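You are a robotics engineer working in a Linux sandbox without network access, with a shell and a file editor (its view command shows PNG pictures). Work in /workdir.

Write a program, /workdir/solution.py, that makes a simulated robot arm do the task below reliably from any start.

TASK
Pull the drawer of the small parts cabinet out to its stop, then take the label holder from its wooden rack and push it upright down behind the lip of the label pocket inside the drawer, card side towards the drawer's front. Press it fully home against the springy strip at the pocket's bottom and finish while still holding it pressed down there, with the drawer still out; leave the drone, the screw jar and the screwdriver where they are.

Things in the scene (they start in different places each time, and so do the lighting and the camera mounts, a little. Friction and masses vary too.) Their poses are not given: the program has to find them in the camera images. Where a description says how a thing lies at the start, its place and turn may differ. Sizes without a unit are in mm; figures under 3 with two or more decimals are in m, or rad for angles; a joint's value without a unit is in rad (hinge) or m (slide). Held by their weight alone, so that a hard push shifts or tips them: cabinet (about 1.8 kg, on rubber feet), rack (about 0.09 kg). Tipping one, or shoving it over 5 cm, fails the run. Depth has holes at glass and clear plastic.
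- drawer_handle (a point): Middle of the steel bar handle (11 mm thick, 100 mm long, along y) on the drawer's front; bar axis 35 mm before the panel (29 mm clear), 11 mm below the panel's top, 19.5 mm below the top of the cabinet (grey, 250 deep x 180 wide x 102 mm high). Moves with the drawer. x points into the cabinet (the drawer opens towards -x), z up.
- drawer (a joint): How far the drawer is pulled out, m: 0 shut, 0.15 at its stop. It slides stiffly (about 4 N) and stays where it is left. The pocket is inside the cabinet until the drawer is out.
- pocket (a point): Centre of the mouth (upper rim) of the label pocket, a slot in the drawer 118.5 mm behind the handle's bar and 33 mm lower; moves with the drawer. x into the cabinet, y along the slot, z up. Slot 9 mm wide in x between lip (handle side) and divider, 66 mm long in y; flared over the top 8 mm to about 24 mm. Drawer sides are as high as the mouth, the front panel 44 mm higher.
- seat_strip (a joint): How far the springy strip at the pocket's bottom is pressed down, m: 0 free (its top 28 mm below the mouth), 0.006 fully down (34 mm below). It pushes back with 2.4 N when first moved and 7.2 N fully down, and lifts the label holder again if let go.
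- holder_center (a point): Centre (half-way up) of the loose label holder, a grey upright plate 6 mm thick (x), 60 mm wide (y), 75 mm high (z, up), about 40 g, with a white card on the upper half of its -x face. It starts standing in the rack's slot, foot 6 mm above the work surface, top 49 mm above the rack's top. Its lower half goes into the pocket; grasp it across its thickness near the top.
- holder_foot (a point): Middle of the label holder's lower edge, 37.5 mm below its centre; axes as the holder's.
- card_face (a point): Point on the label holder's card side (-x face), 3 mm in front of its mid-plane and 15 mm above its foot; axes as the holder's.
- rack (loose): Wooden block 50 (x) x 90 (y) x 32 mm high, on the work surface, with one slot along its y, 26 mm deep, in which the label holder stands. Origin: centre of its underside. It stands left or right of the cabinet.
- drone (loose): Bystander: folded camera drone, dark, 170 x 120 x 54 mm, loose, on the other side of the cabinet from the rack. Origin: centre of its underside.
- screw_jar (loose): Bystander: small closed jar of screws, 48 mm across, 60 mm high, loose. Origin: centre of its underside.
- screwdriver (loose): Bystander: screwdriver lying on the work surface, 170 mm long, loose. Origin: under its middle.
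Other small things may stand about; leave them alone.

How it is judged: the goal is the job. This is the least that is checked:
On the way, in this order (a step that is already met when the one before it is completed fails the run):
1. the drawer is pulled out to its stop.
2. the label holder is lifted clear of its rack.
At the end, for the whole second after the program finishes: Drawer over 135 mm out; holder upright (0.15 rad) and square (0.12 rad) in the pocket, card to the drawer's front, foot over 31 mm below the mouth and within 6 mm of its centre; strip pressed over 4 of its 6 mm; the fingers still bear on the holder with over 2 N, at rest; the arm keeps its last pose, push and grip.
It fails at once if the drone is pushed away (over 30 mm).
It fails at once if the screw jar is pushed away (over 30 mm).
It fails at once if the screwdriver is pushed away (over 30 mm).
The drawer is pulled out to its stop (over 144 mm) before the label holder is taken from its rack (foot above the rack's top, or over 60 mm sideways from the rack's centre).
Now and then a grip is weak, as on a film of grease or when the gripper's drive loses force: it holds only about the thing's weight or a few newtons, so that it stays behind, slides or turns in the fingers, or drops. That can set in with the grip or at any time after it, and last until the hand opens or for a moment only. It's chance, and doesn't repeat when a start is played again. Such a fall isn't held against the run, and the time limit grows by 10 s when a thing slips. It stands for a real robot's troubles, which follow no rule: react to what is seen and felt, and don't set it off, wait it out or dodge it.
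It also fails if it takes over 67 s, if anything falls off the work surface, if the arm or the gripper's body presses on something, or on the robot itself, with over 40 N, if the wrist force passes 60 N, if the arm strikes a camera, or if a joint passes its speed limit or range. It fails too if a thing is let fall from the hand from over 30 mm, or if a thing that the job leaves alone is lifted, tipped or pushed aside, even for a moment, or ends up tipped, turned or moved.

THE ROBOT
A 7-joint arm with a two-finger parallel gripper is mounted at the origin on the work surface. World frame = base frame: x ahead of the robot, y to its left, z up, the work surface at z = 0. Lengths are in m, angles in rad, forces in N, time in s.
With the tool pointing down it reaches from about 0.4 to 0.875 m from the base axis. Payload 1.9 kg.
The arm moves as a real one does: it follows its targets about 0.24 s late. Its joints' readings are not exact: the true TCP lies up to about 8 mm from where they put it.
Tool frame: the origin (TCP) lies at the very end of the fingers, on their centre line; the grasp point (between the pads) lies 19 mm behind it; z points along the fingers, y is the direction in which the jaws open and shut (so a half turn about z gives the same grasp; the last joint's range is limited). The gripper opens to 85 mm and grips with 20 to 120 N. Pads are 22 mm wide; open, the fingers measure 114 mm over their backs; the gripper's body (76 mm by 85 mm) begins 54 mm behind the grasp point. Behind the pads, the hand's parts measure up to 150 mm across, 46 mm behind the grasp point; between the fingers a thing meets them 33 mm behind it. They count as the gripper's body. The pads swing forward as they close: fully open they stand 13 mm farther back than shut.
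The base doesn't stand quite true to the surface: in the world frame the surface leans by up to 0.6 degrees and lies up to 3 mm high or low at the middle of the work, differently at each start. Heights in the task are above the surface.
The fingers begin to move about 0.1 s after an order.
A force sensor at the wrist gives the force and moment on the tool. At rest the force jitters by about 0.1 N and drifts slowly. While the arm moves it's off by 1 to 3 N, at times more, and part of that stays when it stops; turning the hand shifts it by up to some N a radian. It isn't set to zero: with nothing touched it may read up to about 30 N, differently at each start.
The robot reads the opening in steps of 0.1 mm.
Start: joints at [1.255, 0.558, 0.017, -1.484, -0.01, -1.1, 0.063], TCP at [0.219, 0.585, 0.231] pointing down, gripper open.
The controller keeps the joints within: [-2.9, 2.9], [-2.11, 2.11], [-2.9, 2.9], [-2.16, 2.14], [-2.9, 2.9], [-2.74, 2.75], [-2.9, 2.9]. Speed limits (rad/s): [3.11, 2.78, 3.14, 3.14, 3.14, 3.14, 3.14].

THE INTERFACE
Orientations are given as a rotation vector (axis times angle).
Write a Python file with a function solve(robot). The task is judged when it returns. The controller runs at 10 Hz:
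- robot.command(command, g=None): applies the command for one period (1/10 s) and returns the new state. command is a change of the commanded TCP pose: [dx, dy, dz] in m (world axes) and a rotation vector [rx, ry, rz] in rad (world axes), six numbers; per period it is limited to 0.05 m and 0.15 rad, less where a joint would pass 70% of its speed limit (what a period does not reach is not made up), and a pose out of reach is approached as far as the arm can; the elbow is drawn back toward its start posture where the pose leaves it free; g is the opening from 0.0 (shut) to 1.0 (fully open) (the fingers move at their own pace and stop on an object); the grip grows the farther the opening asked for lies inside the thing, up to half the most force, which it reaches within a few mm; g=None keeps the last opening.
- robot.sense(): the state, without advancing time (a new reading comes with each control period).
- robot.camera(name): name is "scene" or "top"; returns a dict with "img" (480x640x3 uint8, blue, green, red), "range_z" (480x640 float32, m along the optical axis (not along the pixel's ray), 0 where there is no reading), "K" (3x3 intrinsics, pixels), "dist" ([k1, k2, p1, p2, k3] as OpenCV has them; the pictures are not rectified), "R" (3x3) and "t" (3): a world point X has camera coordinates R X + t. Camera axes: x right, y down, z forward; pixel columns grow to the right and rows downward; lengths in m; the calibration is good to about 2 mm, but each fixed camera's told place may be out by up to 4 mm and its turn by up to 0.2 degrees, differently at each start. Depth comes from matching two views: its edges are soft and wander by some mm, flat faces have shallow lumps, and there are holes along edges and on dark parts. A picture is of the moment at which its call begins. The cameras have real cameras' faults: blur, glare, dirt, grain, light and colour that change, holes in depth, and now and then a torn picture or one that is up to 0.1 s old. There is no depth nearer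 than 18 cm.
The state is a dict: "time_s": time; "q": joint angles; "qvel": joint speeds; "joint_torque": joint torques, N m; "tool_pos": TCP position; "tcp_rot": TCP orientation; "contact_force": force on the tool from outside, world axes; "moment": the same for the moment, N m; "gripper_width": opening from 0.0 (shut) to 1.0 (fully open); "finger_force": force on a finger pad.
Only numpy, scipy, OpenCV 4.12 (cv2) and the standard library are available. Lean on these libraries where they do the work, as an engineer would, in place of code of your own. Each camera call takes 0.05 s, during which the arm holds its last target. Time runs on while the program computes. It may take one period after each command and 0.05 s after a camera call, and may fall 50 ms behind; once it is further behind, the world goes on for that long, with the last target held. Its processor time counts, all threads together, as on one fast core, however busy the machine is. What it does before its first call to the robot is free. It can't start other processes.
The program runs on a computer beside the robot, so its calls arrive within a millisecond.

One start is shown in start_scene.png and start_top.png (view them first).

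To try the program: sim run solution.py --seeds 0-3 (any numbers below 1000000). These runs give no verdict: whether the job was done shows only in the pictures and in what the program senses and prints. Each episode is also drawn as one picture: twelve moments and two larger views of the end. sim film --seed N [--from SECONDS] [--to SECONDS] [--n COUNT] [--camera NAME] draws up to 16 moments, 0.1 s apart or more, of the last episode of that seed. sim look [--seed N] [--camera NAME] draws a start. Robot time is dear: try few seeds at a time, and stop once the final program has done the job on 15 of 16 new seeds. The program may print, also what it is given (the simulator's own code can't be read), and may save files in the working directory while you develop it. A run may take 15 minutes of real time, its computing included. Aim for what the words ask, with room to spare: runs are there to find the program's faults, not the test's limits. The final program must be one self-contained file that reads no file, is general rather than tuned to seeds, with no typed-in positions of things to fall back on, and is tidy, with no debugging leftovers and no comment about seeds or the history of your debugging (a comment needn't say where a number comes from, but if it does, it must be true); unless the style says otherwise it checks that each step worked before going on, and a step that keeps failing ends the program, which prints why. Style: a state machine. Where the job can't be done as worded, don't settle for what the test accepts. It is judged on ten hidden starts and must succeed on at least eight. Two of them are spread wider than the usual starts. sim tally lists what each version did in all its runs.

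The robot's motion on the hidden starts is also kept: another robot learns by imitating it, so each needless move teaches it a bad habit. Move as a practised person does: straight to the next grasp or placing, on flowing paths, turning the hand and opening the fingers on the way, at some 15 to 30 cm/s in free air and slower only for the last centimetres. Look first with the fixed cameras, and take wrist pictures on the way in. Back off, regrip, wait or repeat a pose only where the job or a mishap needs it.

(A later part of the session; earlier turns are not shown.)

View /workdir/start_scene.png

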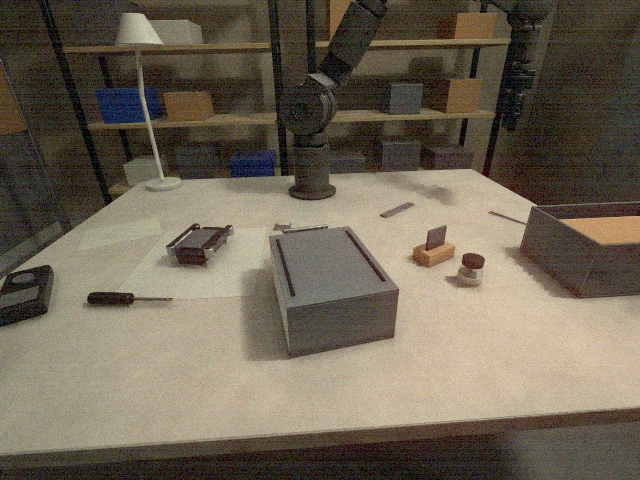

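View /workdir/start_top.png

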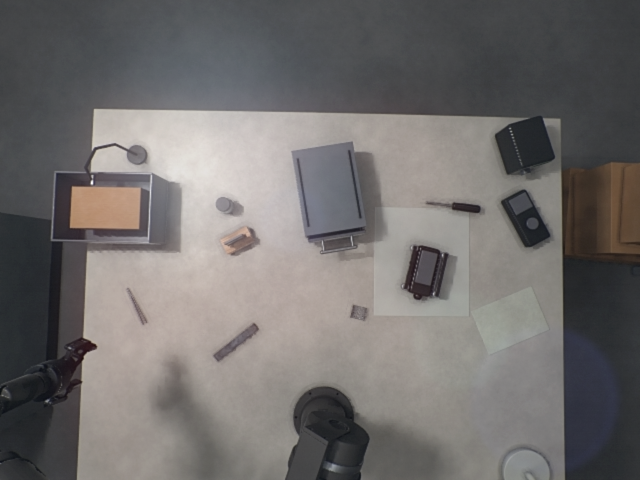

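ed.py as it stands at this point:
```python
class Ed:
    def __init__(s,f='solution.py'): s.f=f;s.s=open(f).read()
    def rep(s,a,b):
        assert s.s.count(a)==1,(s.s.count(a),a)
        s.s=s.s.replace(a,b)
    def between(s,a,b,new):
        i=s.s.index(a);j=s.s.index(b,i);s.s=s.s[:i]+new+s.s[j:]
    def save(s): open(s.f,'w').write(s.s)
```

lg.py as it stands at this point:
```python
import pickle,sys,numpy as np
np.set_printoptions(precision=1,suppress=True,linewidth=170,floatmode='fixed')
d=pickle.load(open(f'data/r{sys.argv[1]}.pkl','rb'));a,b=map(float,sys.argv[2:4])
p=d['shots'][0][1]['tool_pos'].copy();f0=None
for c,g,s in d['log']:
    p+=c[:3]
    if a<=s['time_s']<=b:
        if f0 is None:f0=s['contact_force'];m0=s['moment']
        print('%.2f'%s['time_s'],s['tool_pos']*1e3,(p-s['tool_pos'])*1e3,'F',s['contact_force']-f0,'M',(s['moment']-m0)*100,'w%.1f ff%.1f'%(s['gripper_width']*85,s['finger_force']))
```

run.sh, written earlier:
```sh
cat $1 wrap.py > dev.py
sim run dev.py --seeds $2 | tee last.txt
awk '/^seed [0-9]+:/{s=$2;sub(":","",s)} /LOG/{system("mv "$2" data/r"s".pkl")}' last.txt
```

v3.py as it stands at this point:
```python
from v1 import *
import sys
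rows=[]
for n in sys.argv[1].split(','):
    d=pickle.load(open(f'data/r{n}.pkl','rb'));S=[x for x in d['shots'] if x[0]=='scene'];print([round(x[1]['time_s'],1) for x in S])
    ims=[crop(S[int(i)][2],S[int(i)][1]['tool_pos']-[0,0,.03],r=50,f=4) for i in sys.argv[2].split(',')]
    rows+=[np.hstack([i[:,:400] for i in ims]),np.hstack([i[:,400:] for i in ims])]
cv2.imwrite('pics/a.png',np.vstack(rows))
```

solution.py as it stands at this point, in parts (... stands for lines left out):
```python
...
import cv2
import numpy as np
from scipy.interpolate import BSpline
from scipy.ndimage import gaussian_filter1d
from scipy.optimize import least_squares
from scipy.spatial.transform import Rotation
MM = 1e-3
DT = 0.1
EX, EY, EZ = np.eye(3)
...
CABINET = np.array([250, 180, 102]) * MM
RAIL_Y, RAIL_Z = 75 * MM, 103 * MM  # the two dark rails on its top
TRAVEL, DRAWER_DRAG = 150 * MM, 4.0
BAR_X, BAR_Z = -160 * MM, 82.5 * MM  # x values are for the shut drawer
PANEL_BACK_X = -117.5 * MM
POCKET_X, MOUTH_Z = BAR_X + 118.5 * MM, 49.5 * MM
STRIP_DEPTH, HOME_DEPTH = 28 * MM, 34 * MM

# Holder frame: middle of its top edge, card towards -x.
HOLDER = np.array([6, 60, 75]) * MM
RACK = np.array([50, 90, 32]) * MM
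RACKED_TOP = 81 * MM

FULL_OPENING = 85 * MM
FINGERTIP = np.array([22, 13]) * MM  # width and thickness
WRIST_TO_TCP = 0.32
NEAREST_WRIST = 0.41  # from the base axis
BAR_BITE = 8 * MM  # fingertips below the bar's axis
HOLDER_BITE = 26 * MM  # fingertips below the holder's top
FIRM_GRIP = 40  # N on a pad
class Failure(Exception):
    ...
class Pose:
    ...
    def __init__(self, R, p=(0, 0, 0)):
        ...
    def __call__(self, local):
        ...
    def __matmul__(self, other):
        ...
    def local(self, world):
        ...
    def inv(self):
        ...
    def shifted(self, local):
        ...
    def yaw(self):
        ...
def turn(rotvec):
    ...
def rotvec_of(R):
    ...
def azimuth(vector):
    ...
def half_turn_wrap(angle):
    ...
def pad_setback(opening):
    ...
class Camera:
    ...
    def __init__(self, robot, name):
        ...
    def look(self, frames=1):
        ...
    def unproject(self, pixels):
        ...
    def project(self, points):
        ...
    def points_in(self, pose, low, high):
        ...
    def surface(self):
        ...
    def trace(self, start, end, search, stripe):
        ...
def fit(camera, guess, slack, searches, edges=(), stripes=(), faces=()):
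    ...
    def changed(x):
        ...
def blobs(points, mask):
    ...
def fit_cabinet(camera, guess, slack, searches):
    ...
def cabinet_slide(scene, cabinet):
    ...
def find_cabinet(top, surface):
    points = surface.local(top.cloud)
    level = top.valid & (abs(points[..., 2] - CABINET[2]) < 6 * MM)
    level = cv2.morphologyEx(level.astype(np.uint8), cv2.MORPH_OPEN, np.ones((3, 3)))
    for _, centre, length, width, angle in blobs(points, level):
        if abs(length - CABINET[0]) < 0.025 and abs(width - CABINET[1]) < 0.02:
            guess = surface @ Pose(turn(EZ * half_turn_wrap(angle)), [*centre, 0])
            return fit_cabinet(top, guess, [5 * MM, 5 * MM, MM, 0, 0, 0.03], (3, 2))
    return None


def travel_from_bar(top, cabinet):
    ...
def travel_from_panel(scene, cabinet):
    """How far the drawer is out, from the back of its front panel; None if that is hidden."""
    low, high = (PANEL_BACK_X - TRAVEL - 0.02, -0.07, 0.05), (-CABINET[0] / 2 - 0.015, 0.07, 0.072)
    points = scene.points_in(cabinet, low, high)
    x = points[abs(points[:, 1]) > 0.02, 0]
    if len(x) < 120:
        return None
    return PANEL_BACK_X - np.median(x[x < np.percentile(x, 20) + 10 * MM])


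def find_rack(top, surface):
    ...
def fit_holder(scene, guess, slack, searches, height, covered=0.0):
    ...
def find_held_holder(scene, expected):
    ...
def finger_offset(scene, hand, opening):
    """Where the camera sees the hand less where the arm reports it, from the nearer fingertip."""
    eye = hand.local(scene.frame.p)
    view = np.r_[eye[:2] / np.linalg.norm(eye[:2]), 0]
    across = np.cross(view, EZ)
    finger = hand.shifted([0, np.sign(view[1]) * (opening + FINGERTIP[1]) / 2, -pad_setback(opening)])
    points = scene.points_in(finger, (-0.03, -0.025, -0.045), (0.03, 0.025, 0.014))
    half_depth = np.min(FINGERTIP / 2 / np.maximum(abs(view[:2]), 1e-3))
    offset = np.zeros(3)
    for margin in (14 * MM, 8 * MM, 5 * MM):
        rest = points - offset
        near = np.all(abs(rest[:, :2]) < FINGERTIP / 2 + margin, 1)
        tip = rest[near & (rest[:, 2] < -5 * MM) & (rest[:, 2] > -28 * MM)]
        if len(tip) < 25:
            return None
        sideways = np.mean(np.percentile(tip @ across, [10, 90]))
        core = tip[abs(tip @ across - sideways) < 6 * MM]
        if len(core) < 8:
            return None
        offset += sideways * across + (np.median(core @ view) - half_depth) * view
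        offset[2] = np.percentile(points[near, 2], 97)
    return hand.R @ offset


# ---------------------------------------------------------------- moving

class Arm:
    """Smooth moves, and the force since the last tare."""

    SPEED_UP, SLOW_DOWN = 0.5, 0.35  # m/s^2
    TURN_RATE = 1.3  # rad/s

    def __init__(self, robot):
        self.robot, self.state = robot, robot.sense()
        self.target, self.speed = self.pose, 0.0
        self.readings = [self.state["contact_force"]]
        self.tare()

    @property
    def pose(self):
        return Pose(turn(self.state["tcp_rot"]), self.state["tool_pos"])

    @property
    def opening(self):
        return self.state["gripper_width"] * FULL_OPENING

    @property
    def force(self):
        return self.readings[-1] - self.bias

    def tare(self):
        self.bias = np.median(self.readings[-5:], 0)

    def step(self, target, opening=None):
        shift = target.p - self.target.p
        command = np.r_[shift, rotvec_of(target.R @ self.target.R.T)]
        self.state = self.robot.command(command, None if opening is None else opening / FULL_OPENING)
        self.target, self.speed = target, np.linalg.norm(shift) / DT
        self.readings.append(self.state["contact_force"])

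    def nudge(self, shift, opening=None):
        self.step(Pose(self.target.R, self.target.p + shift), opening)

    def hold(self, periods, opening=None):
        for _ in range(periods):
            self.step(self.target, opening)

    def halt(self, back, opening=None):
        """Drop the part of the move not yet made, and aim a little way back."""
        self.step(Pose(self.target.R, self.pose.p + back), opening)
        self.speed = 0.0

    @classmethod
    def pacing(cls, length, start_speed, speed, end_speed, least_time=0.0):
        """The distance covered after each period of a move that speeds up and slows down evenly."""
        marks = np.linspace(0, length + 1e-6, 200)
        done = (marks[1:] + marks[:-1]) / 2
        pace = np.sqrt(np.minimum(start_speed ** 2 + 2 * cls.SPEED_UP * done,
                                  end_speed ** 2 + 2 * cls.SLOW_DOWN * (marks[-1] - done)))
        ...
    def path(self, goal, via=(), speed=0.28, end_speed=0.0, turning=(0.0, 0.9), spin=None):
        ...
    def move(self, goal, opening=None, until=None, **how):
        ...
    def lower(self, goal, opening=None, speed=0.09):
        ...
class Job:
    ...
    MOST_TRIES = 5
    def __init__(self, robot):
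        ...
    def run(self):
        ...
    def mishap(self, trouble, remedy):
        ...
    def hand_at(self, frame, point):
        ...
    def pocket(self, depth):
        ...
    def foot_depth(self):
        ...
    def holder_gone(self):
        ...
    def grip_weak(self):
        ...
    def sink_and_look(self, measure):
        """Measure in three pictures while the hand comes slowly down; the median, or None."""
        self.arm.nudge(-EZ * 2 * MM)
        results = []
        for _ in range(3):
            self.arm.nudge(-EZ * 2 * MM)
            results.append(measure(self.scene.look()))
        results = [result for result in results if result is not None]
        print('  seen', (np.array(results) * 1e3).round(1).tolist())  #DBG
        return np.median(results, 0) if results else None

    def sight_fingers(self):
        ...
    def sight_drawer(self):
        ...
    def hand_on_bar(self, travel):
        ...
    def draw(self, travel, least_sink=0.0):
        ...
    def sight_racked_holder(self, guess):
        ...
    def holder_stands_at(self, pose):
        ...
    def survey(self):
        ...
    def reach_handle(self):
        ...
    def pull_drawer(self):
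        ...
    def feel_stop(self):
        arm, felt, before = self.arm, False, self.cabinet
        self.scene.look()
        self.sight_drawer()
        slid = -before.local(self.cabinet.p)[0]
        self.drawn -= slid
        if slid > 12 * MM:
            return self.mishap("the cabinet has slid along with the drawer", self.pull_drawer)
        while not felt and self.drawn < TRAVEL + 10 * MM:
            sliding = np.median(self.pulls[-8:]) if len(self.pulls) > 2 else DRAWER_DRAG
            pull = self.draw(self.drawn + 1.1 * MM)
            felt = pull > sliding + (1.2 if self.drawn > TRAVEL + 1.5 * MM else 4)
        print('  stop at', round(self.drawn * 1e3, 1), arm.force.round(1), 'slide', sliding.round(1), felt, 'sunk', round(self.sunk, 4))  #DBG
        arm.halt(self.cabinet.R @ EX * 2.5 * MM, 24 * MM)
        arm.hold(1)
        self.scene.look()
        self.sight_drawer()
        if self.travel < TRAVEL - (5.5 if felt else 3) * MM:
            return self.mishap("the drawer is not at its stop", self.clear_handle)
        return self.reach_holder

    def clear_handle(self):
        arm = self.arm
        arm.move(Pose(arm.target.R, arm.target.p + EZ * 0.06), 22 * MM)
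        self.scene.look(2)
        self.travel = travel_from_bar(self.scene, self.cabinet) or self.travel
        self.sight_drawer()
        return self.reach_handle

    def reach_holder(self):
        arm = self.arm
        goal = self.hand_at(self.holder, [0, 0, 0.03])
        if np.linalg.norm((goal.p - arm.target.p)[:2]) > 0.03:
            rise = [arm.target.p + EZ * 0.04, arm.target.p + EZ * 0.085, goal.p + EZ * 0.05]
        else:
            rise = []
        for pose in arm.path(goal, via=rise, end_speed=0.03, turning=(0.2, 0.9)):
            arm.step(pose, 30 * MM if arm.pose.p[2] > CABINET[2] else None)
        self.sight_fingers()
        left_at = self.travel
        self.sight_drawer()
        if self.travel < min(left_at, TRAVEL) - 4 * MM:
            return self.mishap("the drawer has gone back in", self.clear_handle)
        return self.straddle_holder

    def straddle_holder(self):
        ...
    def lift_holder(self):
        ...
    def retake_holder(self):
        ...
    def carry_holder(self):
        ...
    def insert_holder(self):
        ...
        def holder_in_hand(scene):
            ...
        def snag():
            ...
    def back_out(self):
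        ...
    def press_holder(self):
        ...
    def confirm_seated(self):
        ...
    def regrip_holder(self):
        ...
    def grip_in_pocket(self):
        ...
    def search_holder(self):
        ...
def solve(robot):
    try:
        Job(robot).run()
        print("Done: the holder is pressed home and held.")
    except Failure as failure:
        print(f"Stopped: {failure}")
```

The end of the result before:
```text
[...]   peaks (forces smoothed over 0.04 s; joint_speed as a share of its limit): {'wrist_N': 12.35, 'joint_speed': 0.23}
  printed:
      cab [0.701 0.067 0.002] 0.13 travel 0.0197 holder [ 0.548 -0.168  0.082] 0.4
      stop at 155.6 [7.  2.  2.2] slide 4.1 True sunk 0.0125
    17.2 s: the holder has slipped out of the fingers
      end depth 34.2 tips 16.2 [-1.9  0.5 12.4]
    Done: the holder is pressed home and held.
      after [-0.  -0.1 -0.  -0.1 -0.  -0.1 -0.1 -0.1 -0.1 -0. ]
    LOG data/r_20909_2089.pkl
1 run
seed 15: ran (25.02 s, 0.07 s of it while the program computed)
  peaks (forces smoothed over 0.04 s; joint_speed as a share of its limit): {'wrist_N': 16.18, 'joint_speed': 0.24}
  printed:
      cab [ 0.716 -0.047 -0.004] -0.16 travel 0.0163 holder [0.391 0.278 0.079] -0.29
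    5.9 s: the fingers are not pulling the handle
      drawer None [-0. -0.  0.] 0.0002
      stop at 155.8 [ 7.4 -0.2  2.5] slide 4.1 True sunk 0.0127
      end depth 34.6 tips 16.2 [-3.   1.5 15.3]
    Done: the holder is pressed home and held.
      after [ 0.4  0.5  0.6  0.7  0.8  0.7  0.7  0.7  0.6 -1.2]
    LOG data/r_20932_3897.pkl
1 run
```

```bash
cd /workdir; python3 - <<'E'
from ed import Ed
e=Ed()
e.rep("    @classmethod\n    def pacing",'''    def reconcile(self):
        """While moving slowly: own up to commands that were lost at a limit of the arm."""
        pose = self.pose
        expected = Pose(pose.R, pose.p - EZ * 5 * MM)
        strayed = np.linalg.norm(expected.p - self.target.p) > 6 * MM
        if strayed or np.linalg.norm(rotvec_of(pose.R @ self.target.R.T)) > 0.04:
            print('  reconcile', expected.p - self.target.p)  #DBG
            self.target = expected

    @classmethod
    def pacing''')
e.rep('"""While moving slowly: own up to commands that were lost at a limit of the arm."""','"""While the hand sinks slowly: allow for commands that were lost at a limit of the arm."""')
e.rep("        results = [result for","        self.arm.reconcile()\n        results = [result for")
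e.rep("""        return None

    def regrip""","""        print(f"Done: drawer {self.travel / MM:.0f} mm out, holder's foot {self.foot_depth() / MM:.0f} mm "
              f"below the mouth, pressed with {arm.force[2]:.0f} N.")
        return None

    def regrip""")
e.rep("""        print("Done: the holder is pressed home and held.")\n""","")
e.save()
E
(cat solution.py; cat <<'E'
NEAREST_WRIST=.48
_s0=solve
def solve(robot):
    class R:
        n=0
        sense=staticmethod(robot.sense);camera=staticmethod(robot.camera)
        def command(s,c,g=None):
            s.n+=1
            return robot.command(c*(.3 if s.n in(15,88) else 1),g)
    _s0(R())
E
) > inj_lean.py; bash run.sh inj_lean.py 8 | grep -v 'drawn,'; python3 lg.py 8 4.5 9.5
python3 - <<'E'
import pickle,numpy as np
for n in list(range(4,8))+list(range(9,16)):
    d=pickle.load(open(f'data/r{n}.pkl','rb'));p=d['shots'][0][1]['tool_pos'].copy();o=[];prev=None
    T={round(s[1]['time_s'],2) for s in d['shots']};run=0
    for c,g,s in d['log']:
        p+=c[:3];run=run+1 if np.allclose(c[:3],[0,0,-.002]) else 0
        if run==4:o.append(round(np.linalg.norm(s['tool_pos']-[0,0,.005]-p)*1e3,1))
    print(n,o)
E
```

```text
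seed 8: ran (19.96 s, 0.06 s of it while the program computed)
  peaks (forces smoothed over 0.04 s; joint_speed as a share of its limit): {'wrist_N': 14.55, 'joint_speed': 0.4}
  printed:
      cab [ 0.662  0.007 -0.002] 0.1 travel 0.0255 holder [0.408 0.209 0.078] -0.63
      reconcile [-0.00735845  0.0180762   0.00231435]
      seen [[5.0, 3.7, 0.8], [5.4, 5.7, 0.4], [4.8, 5.7, 0.3]]
      drawer 0.12888219895760727 [ 0.1  0.1 -0.3] 0.0008
      stop at 154.9 [7.9 3.2 3.2] slide 5.0 True sunk 0.013
      drawer 0.145182624710036 [-1.   0.2  1.4] 0.0065
      seen [[2.0, 8.1, 0.3], [1.1, 9.2, -2.7], [3.3, 7.4, -1.0]]
      drawer 0.14831109100258294 [-2.2  3.9 -1.4] -0.034
      seen [[7.7, 5.9, 13.3, -10.5, 0.0, 0.0], [8.6, 7.0, 14.1, -33.4, 0.0, -0.0], [8.4, 6.8, 11.9, 5.0, 0.0, -0.0]]
      drawer 0.1485132658157875 [ 0.1 -0.   0. ] -0.001
      drawer 0.14834165094736246 [-0.1 -0.  -0.1] 0.001
      end depth 34.6 tips 16.6 [-1.8  0.7 13.9]
    Done: drawer 148 mm out, holder's foot 35 mm below the mouth, pressed with 14 N.
      after [0.  0.7 0.6 0.8 0.7 0.7 0.7 0.6 0.6 0.7]
    LOG data/r_20978_5933.pkl
1 run
4.51 [474.4 -11.7 100.9] [ -1.6  -6.1 -20.1] F [0.0 0.0 0.0] M [0.0 0.0 0.0] w28.0 ff0.0
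4.61 [473.8 -14.7  92.7] [ -1.0  -3.5 -17.4] F [-0.3  0.7  0.4] M [ 0.8 -0.1 -1.4] w28.0 ff0.0
4.71 [473.3 -16.4  85.0] [ -0.5  -1.8 -11.9] F [-0.2  0.9 -0.9] M [ 0.3 -0.8 -0.9] w28.0 ff0.0
4.81 [473.0 -17.2  79.4] [-0.1 -1.0 -6.2] F [ 0.2  0.9 -0.9] M [ 1.4 -0.8 -1.1] w28.0 ff0.0
4.91 [472.9 -17.6  76.3] [-0.0 -0.6 -3.2] F [ 0.2  0.5 -0.3] M [ 1.2 -0.8 -1.4] w28.0 ff0.0
5.01 [472.9 -17.7  75.2] [-3.5 -0.9 -3.1] F [-0.2  0.7 -0.4] M [ 1.1 -0.8 -1.6] w14.7 ff0.0
5.11 [471.3 -17.7  73.9] [-9.8 -1.7 -2.8] F [-0.0  1.0 -0.6] M [ 0.6 -6.3 -1.1] w13.0 ff0.0
5.21 [465.1 -17.6  72.0] [-15.2  -3.0  -1.8] F [ 4.5 -0.4  3.5] M [-13.9 -88.4  -0.9] w13.1 ff2.2
5.31 [458.9 -17.3  70.9] [-21.1  -4.6  -1.5] F [4.5 0.1 2.9] M [-13.8 -87.9   0.5] w13.1 ff2.2
5.41 [450.8 -18.2  70.1] [-25.0  -4.9  -1.5] F [5.0 0.9 3.2] M [ 16.3 -87.9  -0.1] w13.1 ff2.2
5.51 [441.0 -19.7  69.6] [-27.4  -4.7  -1.6] F [4.5 3.8 1.9] M [ 61.4 -80.8  -4.4] w13.1 ff2.1
5.61 [431.3 -21.3  69.3] [-29.8  -4.4  -1.7] F [4.6 2.1 2.6] M [ 43.7 -81.4  -4.6] w13.1 ff2.0
5.71 [421.6 -22.6  69.2] [-32.2  -4.3  -1.7] F [4.5 3.0 1.5] M [ 46.8 -81.2  -5.3] w13.1 ff2.0
5.81 [411.6 -24.0  69.1] [-34.5  -4.2  -2.0] F [6.1 3.6 3.0] M [ 37.4 -88.4  -4.9] w13.1 ff2.1
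5.91 [399.2 -25.4  68.7] [-34.2  -4.0  -1.6] F [5.1 1.8 2.8] M [ 25.8 -89.9  -2.4] w13.1 ff2.0
6.01 [385.8 -27.0  68.2] [-30.3  -3.4  -1.3] F [5.8 2.1 2.5] M [ 20.6 -87.8  -2.8] w13.1 ff1.9
6.11 [372.8 -28.4  67.5] [-23.5  -2.7  -1.0] F [4.7 1.0 2.5] M [ 16.4 -85.6  -1.2] w13.0 ff1.8
6.21 [362.0 -29.5  67.1] [-15.7  -1.9  -0.9] F [4.1 1.8 2.5] M [ 14.6 -82.3  -0.4] w13.0 ff1.7
6.36 [350.4 -30.7  66.4] [-5.4 -0.9 -0.9] F [5.1 1.9 1.3] M [ 12.5 -79.7   0.1] w13.0 ff1.6
6.46 [346.0 -31.2  66.2] [-2.4 -0.6 -1.3] F [4.2 1.5 1.5] M [ 14.5 -71.2  -1.1] w13.0 ff1.4
6.56 [344.6 -31.5  65.7] [-2.2 -0.4 -1.3] F [4.7 2.3 1.2] M [ 29.6 -77.9  -6.5] w13.0 ff1.6
6.66 [343.7 -31.8  65.6] [-2.7 -0.3 -1.9] F [4.3 3.4 1.1] M [ 47.9 -80.1 -11.9] w13.0 ff1.7
6.76 [342.8 -32.1  65.4] [-3.1 -0.0 -2.3] F [4.7 3.6 1.2] M [ 44.7 -79.7 -11.2] w13.0 ff1.7
6.86 [341.6 -32.6  65.0] [-3.2  0.3 -2.5] F [4.4 3.4 3.4] M [ 51.1 -73.7 -10.0] w13.0 ff1.9
6.96 [340.4 -33.0  64.5] [-3.2  0.5 -2.3] F [4.5 4.5 5.1] M [ 60.8 -72.1 -11.2] w13.0 ff2.8
7.06 [339.9 -33.0  63.9] [-3.9  0.4 -1.8] F [7.7 3.8 3.2] M [  50.4 -130.7   -6.9] w13.1 ff4.1
7.16 [339.5 -33.2  63.5] [ 2.7 -0.2  0.2] F [8.8 2.6 2.9] M [  32.8 -154.3   -0.0] w13.1 ff4.7
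7.26 [337.7 -33.5  63.8] [ 4.5  0.2 -0.0] F [-3.2  4.7 10.1] M [68.2 39.5 -8.0] w23.7 ff8.4
7.41 [337.4 -33.5  64.0] [4.8 0.2 3.7] F [3.8 4.3 6.8] M [ 64.7 -88.9  -5.6] w24.0 ff9.7
7.51 [336.4 -33.5  64.6] [ 5.8  0.2 11.6] F [4.9 2.3 6.8] M [ 28.3 -99.1   1.5] w24.0 ff9.8
7.61 [335.6 -33.5  67.9] [ 6.8  1.0 21.9] F [ 4.2  2.1 -8.0] M [  18.9 -114.9   -1.2] w24.0 ff2.8
7.71 [336.9 -33.2  75.5] [ 6.6  5.1 32.1] F [ 3.0  1.3 -9.0] M [   4.5 -117.1    1.6] w24.0 ff2.9
7.81 [339.6 -31.3  88.1] [ 7.8 18.2 36.9] F [ 4.9  0.7 -7.6] M [   2.8 -122.8    3.6] w24.0 ff3.0
7.91 [342.3 -26.5 103.2] [11.4 37.7 32.6] F [ 3.8 -0.3 -7.4] M [   1.4 -110.8    6.0] w24.0 ff2.7
8.01 [345.8 -14.3 118.1] [14.7 51.7 24.0] F [-0.1  0.9  1.8] M [ -2.0 -21.1   0.8] w24.0 ff0.0
8.11 [351.0   4.7 129.8] [16.4 59.5 16.3] F [-1.0  1.6  0.8] M [  1.9 -18.5  -0.2] w30.0 ff0.0
8.21 [357.0  27.7 138.0] [17.3 63.4 10.2] F [-1.1 -1.3  0.7] M [  1.3 -18.4  -1.1] w30.0 ff0.0
8.31 [362.2  52.5 143.6] [19.1 65.5  4.9] F [0.3 0.9 1.2] M [  2.2 -12.6  -1.6] w30.0 ff0.0
8.41 [369.2  78.3 146.6] [18.4 64.4  0.1] F [-0.6  1.1 -0.7] M [  3.7 -10.8  -2.5] w30.0 ff0.0
8.51 [376.0 104.0 147.7] [17.1 59.8 -4.7] F [-2.1  2.2  0.1] M [ 5.5 -6.9 -3.7] w30.0 ff0.0
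8.61 [382.4 128.4 147.5] [ 15.1  52.4 -10.5] F [-1.3  2.6  1.6] M [ 5.6 -4.7 -4.7] w30.0 ff0.0
8.71 [388.4 150.4 146.3] [ 12.3  42.8 -17.2] F [-1.8  1.8 -0.6] M [ 8.1 -1.2 -6.5] w30.0 ff0.0
8.81 [392.8 168.7 141.7] [  9.8  31.6 -21.6] F [-1.7  3.4 -0.3] M [ 9.9  1.2 -5.9] w30.0 ff0.0
8.91 [395.7 182.6 134.6] [  7.5  20.2 -22.4] F [-1.3  2.7 -0.4] M [10.9  2.8 -6.7] w30.0 ff0.0
9.01 [397.7 191.9 126.9] [  5.6  11.3 -19.4] F [-2.5  2.2 -0.4] M [10.7  5.0 -5.8] w30.0 ff0.0
9.11 [400.0 197.6 119.7] [  3.3   5.6 -14.2] F [-2.6  1.7  0.2] M [11.0  4.3 -6.2] w30.0 ff0.0
9.21 [402.0 199.7 113.8] [  1.3   3.5 -10.2] F [-3.2  2.4 -1.1] M [ 8.8  5.6 -6.2] w30.0 ff0.0
9.36 [404.2 200.5 108.4] [-0.9  2.7 -6.9] F [-2.8  2.7 -0.0] M [ 8.2  4.4 -7.7] w30.0 ff0.0
4 [np.float64(1.0), np.float64(1.1), np.float64(1.0)]
5 [np.float64(1.2), np.float64(3.1), np.float64(1.3)]
6 [np.float64(4.8), np.float64(1.8), np.float64(1.9)]
7 [np.float64(4.2), np.float64(1.5), np.float64(2.4)]
9 [np.float64(0.9), np.float64(2.9), np.float64(1.7)]
10 [np.float64(1.1), np.float64(3.5), np.float64(1.5)]
11 [np.float64(0.9), np.float64(2.8), np.float64(2.1)]
12 [np.float64(1.4), np.float64(1.6), np.float64(2.8)]
13 [np.float64(0.9), np.float64(2.2), np.float64(0.8), np.float64(1.8)]
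14 [np.float64(4.9), np.float64(2.9), np.float64(2.0)]
15 [np.float64(0.7), np.float64(2.0), np.float64(4.7), np.float64(1.1)]
```

```bash
cd /workdir; python3 - <<'E'
from ed import Ed
e=Ed()
e.between("    def reconcile(self):","    @classmethod",'''    def reconcile(self):
        """Commands are lost at a joint's limit; if one was met, start afresh from where the arm is."""
        if self.limited:
            print('  reconcile', self.pose.p - self.target.p)  #DBG
            self.hold(4)
            self.target, self.limited = self.pose, False

''')
e.rep("""        self.readings.append(self.state["contact_force"])
""","""        self.readings.append(self.state["contact_force"])
        self.limited |= bool(np.any(np.abs(self.state["q"]) > JOINT_RANGE - 0.01))
""")
e.rep("        self.target, self.speed = self.pose, 0.0\n","        self.target, self.speed, self.limited = self.pose, 0.0, False\n")
e.rep("FULL_OPENING = 85","JOINT_RANGE = np.array([2.9, 2.11, 2.9, 2.16, 2.9, 2.74, 2.9])\nFULL_OPENING = 85")
e.rep("""        arm.halt(self.cabinet.R @ EX * 2.5 * MM, 24 * MM)
""","""        # The more the hand leans, the less room its knuckles have before the front panel.
        lean = np.arccos(-arm.target.R[2, 2])
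        arm.halt(self.cabinet.R @ EX * 2.5 * MM, np.interp(lean, [0.1, 0.3], [24, 17]) * MM)
""")
e.rep("arm.move(Pose(arm.target.R, arm.target.p + EZ * 0.06), 22 * MM)","arm.move(arm.target.shifted(-EZ * 0.06), 20 * MM)")
e.rep("rise = [arm.target.p + EZ * 0.04, arm.target.p + EZ * 0.085, goal.p + EZ * 0.05]","out = arm.target(-EZ * 0.04)\n            rise = [out, out + EZ * 0.045, goal.p + EZ * 0.05]")
e.save()
E
(cat solution.py; echo "NEAREST_WRIST=.445") > inj_lean.py; bash run.sh inj_lean.py 8 | grep -v 'drawn,'; python3 lg.py 8 6.5 8.3; sed -n '/^class Job/,$p' solution.py
```

```text
seed 8: ran (19.6 s)
  peaks (forces smoothed over 0.04 s; joint_speed as a share of its limit): {'wrist_N': 13.15, 'joint_speed': 0.4}
  printed:
      cab [ 0.662  0.007 -0.002] 0.1 travel 0.0255 holder [0.408 0.209 0.078] -0.63
      seen [[5.1, 4.6, 0.1], [4.9, 5.8, 1.0], [5.0, 4.4, -0.4]]
      drawer 0.1292097049294859 [-0.4 -0.1 -0.2] 0.0022
      stop at 154.4 [7.6 1.2 4. ] slide 4.7 True sunk 0.0127
      drawer 0.149576374897664 [-0.1  0.  -0.1] 0.0
      seen [[0.9, 9.5, -2.8], [1.1, 9.6, 0.5], [2.6, 9.0, -2.6]]
      drawer 0.14973338494247834 [-2.8  0.1 -0. ] -0.0007
      seen [[8.0, 6.5, 14.4, -53.7, -0.0, 0.0], [8.7, 6.5, 12.6, 1.1, -0.0, -0.0], [7.5, 7.0, 12.9, -0.9, -0.0, 0.0]]
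      drawer 0.14936267865093072 [-0.1 -0.1  0.1] -0.0
      drawer 0.1489005987671147 [ 0.1  0.1 -0.1] 0.0003
      end depth 33.9 tips 16.6 [-1.   0.6 13.3]
    Done: drawer 149 mm out, holder's foot 34 mm below the mouth, pressed with 13 N.
      after [ 0.   0.1  0.1  0.   0.1 -0.   0.1  0.  -0.1  0.1]
    LOG data/r_21024_7265.pkl
1 run
6.50 [345.8 -30.0  66.1] [-3.5 -0.9 -1.9] F [0.0 0.0 0.0] M [0.0 0.0 0.0] w13.0 ff1.7
6.60 [344.4 -30.4  65.7] [-3.4 -0.7 -2.0] F [-0.2 -0.3  0.2] M [-9.8 -0.5  3.0] w13.0 ff1.7
6.70 [343.0 -30.7  65.3] [-3.3 -0.5 -1.9] F [-0.1 -0.5 -0.2] M [-17.3  -1.6   4.1] w13.0 ff1.6
6.80 [341.7 -30.9  64.9] [-3.2 -0.4 -1.9] F [-0.3 -0.9  0.2] M [-20.8  -1.3   5.2] w13.0 ff1.6
6.90 [340.6 -31.1  64.5] [-3.4 -0.4 -1.9] F [ 2.8 -0.5  1.8] M [-16.5 -37.5   4.6] w13.1 ff2.6
7.00 [340.2 -31.2  64.0] [2.8 0.3 0.4] F [ 4.6 -0.0  0.5] M [-11.5 -74.2   3.1] w13.1 ff3.7
7.10 [338.1 -31.2  64.1] [5.0 0.4 0.4] F [ 2.7 -0.4  1.9] M [-21.7 -42.1   5.7] w17.0 ff2.7
7.25 [336.1 -31.2  64.3] [8.1 0.5 3.8] F [ 4.0 -1.3  0.0] M [-24.7 -71.4   7.9] w17.0 ff3.5
7.35 [335.5 -31.0  64.9] [11.1  0.6 11.2] F [ -0.3  -1.4 -10.2] M [-25.0 -49.2   7.0] w17.0 ff3.2
7.45 [336.0 -30.4  67.1] [14.2  1.2 21.8] F [-3.4 -1.5 -5.0] M [-31.3  25.4   5.4] w17.0 ff0.9
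7.55 [339.7 -30.3  74.6] [14.6  5.6 31.3] F [-4.3 -1.9 -2.1] M [-35.5  54.6   6.5] w17.0 ff0.0
7.65 [345.4 -28.4  86.9] [13.7 18.1 36.1] F [-4.4 -1.3 -2.4] M [-36.5  53.3   6.7] w17.0 ff0.0
7.75 [350.1 -23.2 101.5] [14.2 36.8 32.9] F [-3.8 -1.5 -1.5] M [-38.1  55.7   7.2] w17.0 ff0.0
7.85 [355.7 -13.2 116.1] [14.0 53.0 25.0] F [-4.5 -2.1 -1.6] M [-42.9  56.2   9.5] w17.0 ff0.0
7.95 [361.5   5.6 127.8] [13.7 60.9 17.5] F [-5.3 -2.5 -1.5] M [-38.3  57.9   6.4] w17.0 ff0.0
8.05 [367.0  28.6 136.3] [13.7 64.9 11.5] F [-4.4 -1.1 -2.1] M [-34.5  59.4   5.2] w29.3 ff0.0
8.15 [370.7  53.4 142.3] [15.5 67.0  6.0] F [-6.7 -2.7 -0.7] M [-36.2  65.8   4.6] w30.0 ff0.0
8.25 [376.5  79.3 145.5] [14.7 65.7  1.2] F [-6.6 -2.4 -1.7] M [-33.6  66.9   3.3] w30.0 ff0.0
class Job:
    """The state machine: each state is a method that returns the next state."""

    MOST_TRIES = 5

    def __init__(self, robot):
        self.arm = Arm(robot)
        self.top, self.scene = Camera(robot, "top"), Camera(robot, "scene")
        self.trouble = None
        # Poses are as the scene camera sees them.
        self.surface = self.cabinet = self.holder = None
        self.travel = None  # how far the drawer is seen to be out
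        self.offset = self.drawer_offset = np.zeros(3)  # the hand as seen, less as the arm reports it
        self.downward = None  # the hand's orientation in the frame of the thing it works on
        self.drawn, self.sunk, self.pulls = 0.0, 0.0, []  # commanded travel, sinking, drawer's drag
        self.grip = None  # the holder in the reported tool frame
        self.sprung = 0  # periods in which the strip was felt

    def run(self):
        state, tries = self.survey, {}
        while state:
            tries[state] = tries.get(state, 0) + 1
            if tries[state] > self.MOST_TRIES:
                raise Failure(f"'{state.__name__}' keeps failing: {self.trouble}")
            state = state()

    def mishap(self, trouble, remedy):
        self.trouble = trouble
        print(f"{self.arm.state['time_s']:.1f} s: {trouble}")
        return remedy

    # ---- helpers

    def hand_at(self, frame, point):
        """The arm's pose for pointing down at a point of a frame, jaws along the frame's x."""
        return Pose(frame.R @ self.downward, frame(point) - self.offset)

    def pocket(self, depth):
        """The holder's frame when its foot is at a depth below the pocket's mouth."""
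        return self.cabinet.shifted([POCKET_X - self.travel, 0, MOUTH_Z - depth + HOLDER[2]])

    def foot_depth(self):
        """How far below the mouth the holder's foot is, if it has not slid since it was last placed."""
        return -self.pocket(0).local((self.arm.pose @ self.grip).p)[2]

    def holder_gone(self):
        return self.arm.opening < HOLDER[0] / 2

    def grip_weak(self):
        return self.arm.state["finger_force"] < FIRM_GRIP

    def sink_and_look(self, measure):
        """Measure in three pictures while the hand comes slowly down; the median, or None."""
        self.arm.nudge(-EZ * 2 * MM)
        results = []
        for _ in range(3):
            self.arm.nudge(-EZ * 2 * MM)
            results.append(measure(self.scene.look()))
        self.arm.reconcile()
        results = [result for result in results if result is not None]
        print('  seen', (np.array(results) * 1e3).round(1).tolist())  #DBG
        return np.median(results, 0) if results else None

    def sight_fingers(self):
        for _ in range(2):
            offset = self.sink_and_look(lambda scene: finger_offset(scene, self.arm.pose, self.arm.opening))
            if offset is not None:
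                self.offset = offset
                return
        print("The fingers are not seen; going on by the arm's readings and by touch.")

    def sight_drawer(self):
        """Update the cabinet's pose and the drawer's travel from the latest scene picture."""
        before = self.cabinet  #DBG
        guess = self.cabinet.shifted(EX * cabinet_slide(self.scene, self.cabinet))
        self.cabinet = fit_cabinet(self.scene, guess, [MM / 4, 4 * MM, MM / 2, 0, 0, 0.02], (8, 3, 2))
        travel = travel_from_panel(self.scene, self.cabinet)
        print('  drawer', travel, (before.local(self.cabinet.p) * 1e3).round(1), round(self.cabinet.yaw - before.yaw, 4))  #DBG
        if travel is not None:
            self.travel = travel

    def hand_on_bar(self, travel):
        """The arm's pose for a travel of the drawer; near the base the hand leans about the bar."""
        hand = self.hand_at(self.cabinet, [BAR_X - travel - MM, 0, BAR_Z])
        lean = np.clip((NEAREST_WRIST - np.hypot(*hand.p[:2])) / WRIST_TO_TCP, 0, 0.35)
        return Pose(turn(self.cabinet.R @ EY * lean) @ hand.R, hand.p).shifted(EZ * (BAR_BITE + self.sunk))

    def draw(self, travel, least_sink=0.0):
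        """One period of pulling the drawer, to a travel; returns the pull.

        The cabinet slides almost as easily as its drawer, so the hand keeps sinking a little:
        the pad's drag on the bar then presses the cabinet down instead of lifting it."""
        arm = self.arm
        sink = max(least_sink, np.interp(arm.force[2], [-1, 2, 4], [1.2, 0.5, 0.1]) * MM)
        self.sunk = min(self.sunk + sink, 18 * MM)
        arm.step(self.hand_on_bar(travel))
        self.drawn = travel
        pull = arm.force @ self.cabinet.R[:, 0]
        if pull > 2.5:
            self.pulls.append(pull)
        return pull

    def sight_racked_holder(self, guess):
        """Refine the pose of the holder standing in its rack, from the latest scene picture."""
        fitted = fit_holder(self.scene, guess, [3 * MM, 4 * MM, MM, 0, 0.02, 0.02], (4, 3, 2), RACKED_TOP - RACK[2])
        if np.linalg.norm(fitted.p - guess.p) > 14 * MM:
            fitted = guess
        x, y, _ = self.surface.local(fitted.p)
        self.holder = self.surface @ Pose(turn(EZ * fitted.yaw), [x, y, RACKED_TOP])

    def holder_stands_at(self, pose):
        return len(self.scene.points_in(pose, (-0.014, -0.035, -0.03), (0.014, 0.035, 0))) > 40

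    # ---- states

    def survey(self):
        top, scene = self.top.look(3), self.scene.look(3)
        surface = top.surface()
        cabinet, rack = find_cabinet(top, surface), find_rack(top, surface)
        if cabinet is None or rack is None:
            return self.mishap("the cabinet, or the rack with the holder, is not seen", self.survey)
        self.travel = travel_from_bar(top, cabinet)
        if self.travel is None:
            return self.mishap("the handle is not seen", self.survey)
        self.surface = scene.surface()
        guess = self.surface @ surface.inv() @ cabinet
        self.cabinet = fit_cabinet(scene, guess, [8 * MM, 8 * MM, 2 * MM, 0.002, 0.002, 0.01], (8, 3, 2))
        self.sight_racked_holder(self.cabinet @ cabinet.inv() @ rack.shifted(EZ * RACKED_TOP))
        print('  cab', self.cabinet.p.round(3), round(self.cabinet.yaw, 2), 'travel', round(self.travel, 4), 'holder', self.holder.p.round(3), round(self.holder.yaw, 2))  #DBG
        # Of the two ways round for the hand, take one that keeps the last joint off its limit.
        way = 1 if np.pi / 2 + rack.yaw - azimuth(rack.p) < 2.1 else -1
        self.downward = turn(EZ * way * np.pi / 2) @ turn(EX * np.pi)
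        return self.reach_handle

    def reach_handle(self):
        arm, bar_x = self.arm, BAR_X - self.travel
        goal = self.hand_at(self.cabinet, [bar_x, 0, CABINET[2] + 0.025])
        spin = rotvec_of(goal.R @ arm.target.R.T)
        if spin[2] * (goal.yaw - arm.target.yaw) < 0 and abs(spin[2]) > 2:
            spin *= 1 - 2 * np.pi / np.linalg.norm(spin)
        arm.move(goal, 28 * MM, via=[goal.p + EZ * 0.05], end_speed=0.03, spin=spin)
        self.sight_fingers()
        self.drawer_offset = self.offset
        if not arm.lower(self.hand_at(self.cabinet, [bar_x, 0, BAR_Z - BAR_BITE])):
            return self.mishap("the fingers met something above the handle", self.clear_handle)
        arm.hold(1)
        arm.tare()
        arm.hold(1, 13 * MM)
        self.drawn, self.sunk, self.pulls = self.travel - MM, 0.0, []
        return self.pull_drawer

    def pull_drawer(self):
        """Draw the drawer to just short of its stop, fingers round the bar but not clamping it."""
        start, short = self.drawn, max(self.drawn, TRAVEL - 4 * MM)
        for index, done in enumerate(Arm.pacing(short - start, 0.0, 0.12, 0.012)):
            if self.draw(start + done, least_sink=0.9 * MM * (index < 6)) > 15:
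                return self.mishap("the drawer jams", self.clear_handle)
        if short - start > 0.02 and len(self.pulls) < 2:
            return self.mishap("the fingers are not pulling the handle", self.clear_handle)
        return self.feel_stop

    def feel_stop(self):
        arm, felt, before = self.arm, False, self.cabinet
        self.scene.look()
        self.sight_drawer()
        slid = -before.local(self.cabinet.p)[0]
        self.drawn -= slid
        if slid > 12 * MM:
            return self.mishap("the cabinet has slid along with the drawer", self.pull_drawer)
        while not felt and self.drawn < TRAVEL + 10 * MM:
            sliding = np.median(self.pulls[-8:]) if len(self.pulls) > 2 else DRAWER_DRAG
            pull = self.draw(self.drawn + 1.1 * MM)
            felt = pull > sliding + (1.2 if self.drawn > TRAVEL + 1.5 * MM else 4)
        print('  stop at', round(self.drawn * 1e3, 1), arm.force.round(1), 'slide', sliding.round(1), felt, 'sunk', round(self.sunk, 4))  #DBG
        # The more the hand leans, the less room its knuckles have before the front panel.
        lean = np.arccos(-arm.target.R[2, 2])
        arm.halt(self.cabinet.R @ EX * 2.5 * MM, np.interp(lean, [0.1, 0.3], [24, 17]) * MM)
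        arm.hold(1)
        self.scene.look()
        self.sight_drawer()
        if self.travel < TRAVEL - (5.5 if felt else 3) * MM:
            return self.mishap("the drawer is not at its stop", self.clear_handle)
        return self.reach_holder

    def clear_handle(self):
        arm = self.arm
        arm.move(arm.target.shifted(-EZ * 0.06), 20 * MM)
        self.scene.look(2)
        self.travel = travel_from_bar(self.scene, self.cabinet) or self.travel
        self.sight_drawer()
        return self.reach_handle

    def reach_holder(self):
        arm = self.arm
        goal = self.hand_at(self.holder, [0, 0, 0.03])
        if np.linalg.norm((goal.p - arm.target.p)[:2]) > 0.03:
            out = arm.target(-EZ * 0.04)
            rise = [out, out + EZ * 0.045, goal.p + EZ * 0.05]
        else:
            rise = []
        for pose in arm.path(goal, via=rise, end_speed=0.03, turning=(0.2, 0.9)):
            arm.step(pose, 30 * MM if arm.pose.p[2] > CABINET[2] else None)
        self.sight_fingers()
        left_at = self.travel
        self.sight_drawer()
        if self.travel < min(left_at, TRAVEL) - 4 * MM:
            return self.mishap("the drawer has gone back in", self.clear_handle)
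        return self.straddle_holder

    def straddle_holder(self):
        if not self.arm.lower(self.hand_at(self.holder, [0, 0, -HOLDER_BITE - 4 * MM])):
            return self.mishap("the fingers met something above the holder", self.search_holder)
        return self.lift_holder

    def lift_holder(self):
        """The pads swing forward as they squeeze, so they close while the hand is starting to rise."""
        arm = self.arm
        arm.hold(1, 14 * MM)
        lowest = np.inf
        for _ in range(6):
            arm.nudge(EZ * 1.5 * MM)
            lowest = min(lowest, arm.pose.p[2])
            if arm.pose.p[2] > lowest + 0.1 * MM:
                break
        for _ in range(2):
            arm.nudge(EZ * 1.5 * MM, 0.0)
        for pose in arm.path(Pose(arm.target.R, arm.target.p + EZ * 0.036), speed=0.08, end_speed=0.08):
            if self.holder_gone():
                return self.mishap("the holder is not in the fingers", self.search_holder)
            if self.grip_weak() and arm.pose.p[2] < lowest + 0.018:
                return self.mishap("the grip on the holder is weak", self.retake_holder)
            arm.step(pose)
        return self.carry_holder

    def retake_holder(self):
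        """Leave the holder in its slot and go back down for a fresh grip."""
        self.arm.halt(np.zeros(3), 30 * MM)
        self.arm.hold(2)
        return self.straddle_holder

    def carry_holder(self):
        """Come in over the drawer's side, which is lower than its front panel."""
        arm, self.offset = self.arm, self.drawer_offset
        goal = self.hand_at(self.pocket(-0.04), [0, 0, -HOLDER_BITE])
        side = self.cabinet.R @ EY * np.clip(self.cabinet.local(arm.target.p)[1], -0.11, 0.11)
        via = [np.r_[arm.target.p[:2], goal.p[2] + 0.02], goal.p + side + EZ * 0.025, goal.p + EZ * 0.025]
        if not arm.move(goal, until=self.holder_gone, via=via, end_speed=0.03, turning=(0.15, 0.9)):
            return self.mishap("the holder has slipped out of the fingers", self.search_holder)
        return self.insert_holder

    def insert_holder(self):
        arm = self.arm
        nominal, to_top = Pose(self.downward.T, -EZ * HOLDER_BITE), EZ * HOLDER[2] / 2

        def holder_in_hand(scene):
            hand = arm.pose
            holder = find_held_holder(scene, Pose(hand.R, hand.p + self.offset) @ nominal)
            if holder is None:
                return None
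            holder = hand.inv() @ holder.shifted(-to_top)
            return np.r_[holder.p, rotvec_of(self.downward @ holder.R)]

        seen = self.sink_and_look(holder_in_hand)
        if self.holder_gone():
            return self.mishap("the holder has slipped out of the fingers", self.search_holder)
        if seen is None:
            return self.mishap("the holder is not seen in the fingers", self.back_out)
        self.sight_drawer()
        slant = seen[3:] if np.linalg.norm(seen[3:]) > 0.04 else np.zeros(3)
        self.grip = Pose(self.downward.T @ turn(slant), seen[:3]).shifted(to_top)
        self.sprung = 0
        mouth, inside = (self.pocket(depth) @ self.grip.inv() for depth in (-4 * MM, STRIP_DEPTH - 3 * MM))
        arm.tare()

        def snag():
            return arm.force[2] > 5 or self.holder_gone()

        if arm.move(mouth, until=snag, via=[np.r_[mouth.p[:2], arm.target.p[2] - 0.005]], speed=0.08, end_speed=0.035):
            arm.tare()
            if arm.move(inside, until=snag, speed=0.035, end_speed=0.015):
                return self.press_holder
        if self.holder_gone():
            return self.mishap("the holder has slipped out of the fingers", self.search_holder)
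        arm.halt(EZ * 2 * MM)
        return self.mishap("the holder catches on the pocket", self.back_out)

    def back_out(self):
        self.arm.move(self.hand_at(self.pocket(-0.04), [0, 0, -HOLDER_BITE]), speed=0.1)
        return self.insert_holder

    def press_holder(self):
        """Press ever more slowly as the strip pushes back, until the bottom is felt."""
        arm, up = self.arm, self.cabinet.R @ EZ
        for _ in range(60):
            force, depth = arm.force @ up, self.foot_depth()
            if self.holder_gone():
                return self.mishap("the holder has slipped out of the fingers", self.search_holder)
            if force > 9:
                if depth < HOME_DEPTH - 5 * MM or self.sprung < 3:
                    arm.halt(up * 2 * MM)
                    return self.mishap("the holder is stopped by something other than the pocket's bottom", self.back_out)
                arm.nudge(up * ((arm.pose.p - arm.target.p) @ up - 0.2 * MM))
                return self.confirm_seated
            self.sprung += force > 1.5
            room = self.cabinet.local(arm.pose.p + self.offset)[2] - MOUTH_Z
            to_go = np.interp(force, [2, 7], [HOME_DEPTH - STRIP_DEPTH, 0])
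            if room < to_go + 2 * MM or (self.grip_weak() and depth > STRIP_DEPTH + 3 * MM):
                return self.mishap("the holder slides in the fingers", self.regrip_holder)
            arm.nudge(-up * MM * np.interp(force, [3, 5.5, 6.5, 8], [0.9, 0.35, 0.15, 0.1]))
        return self.mishap("the pocket's bottom is not felt", self.regrip_holder)

    def confirm_seated(self):
        arm = self.arm
        arm.hold(2)
        self.scene.look()
        self.sight_drawer()
        if self.travel < TRAVEL - 13 * MM:
            raise Failure("the drawer has been pushed back in")
        arm.hold(2)
        print('  end depth %.1f tips %.1f' % (self.foot_depth() * 1e3, (self.cabinet.local(arm.pose.p + self.offset)[2] - MOUTH_Z) * 1e3), arm.force.round(1))  #DBG
        if arm.force[2] < 7.5 or self.grip_weak():
            return self.mishap("the push on the holder has eased", self.press_holder)
        print(f"Done: drawer {self.travel / MM:.0f} mm out, holder's foot {self.foot_depth() / MM:.0f} mm "
              f"below the mouth, pressed with {arm.force[2]:.0f} N.")
        return None

    def regrip_holder(self):
        """Ease off and let the holder stand on the strip."""
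        arm = self.arm
        arm.move(Pose(arm.target.R, arm.target.p + EZ * 6 * MM), speed=0.04)
        arm.hold(1, 24 * MM)
        return self.grip_in_pocket

    def grip_in_pocket(self):
        arm, standing = self.arm, self.pocket(STRIP_DEPTH)
        if not arm.lower(self.hand_at(standing, [0, 0, -HOLDER_BITE]), 24 * MM):
            return self.mishap("the fingers met something above the holder", self.search_holder)
        arm.hold(3)
        arm.tare()
        arm.hold(2, 0.0)
        self.grip, self.sprung = arm.pose.inv() @ standing, 0
        return self.press_holder

    def search_holder(self):
        """Lift the hand out of the view, and see whether the holder stands in the rack or the pocket."""
        arm = self.arm
        arm.halt(EZ * 2 * MM, 30 * MM)
        arm.move(Pose(arm.target.R, np.r_[arm.target.p[:2], max(arm.target.p[2], CABINET[2] + 0.025)]))
        arm.hold(3)
        self.scene.look(3)
        self.sight_drawer()
        if self.holder_stands_at(self.holder):
            self.sight_racked_holder(self.holder)
            return self.reach_holder
        if self.holder_stands_at(self.pocket(STRIP_DEPTH)):
            self.offset = self.drawer_offset
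            arm.move(self.hand_at(self.pocket(STRIP_DEPTH), [0, 0, 0.025]), end_speed=0.03)
            return self.grip_in_pocket
        raise Failure("the holder has fallen outside the rack and the pocket, and can't be taken upright there")


def solve(robot):
    try:
        Job(robot).run()
    except Failure as failure:
        print(f"Stopped: {failure}")
```

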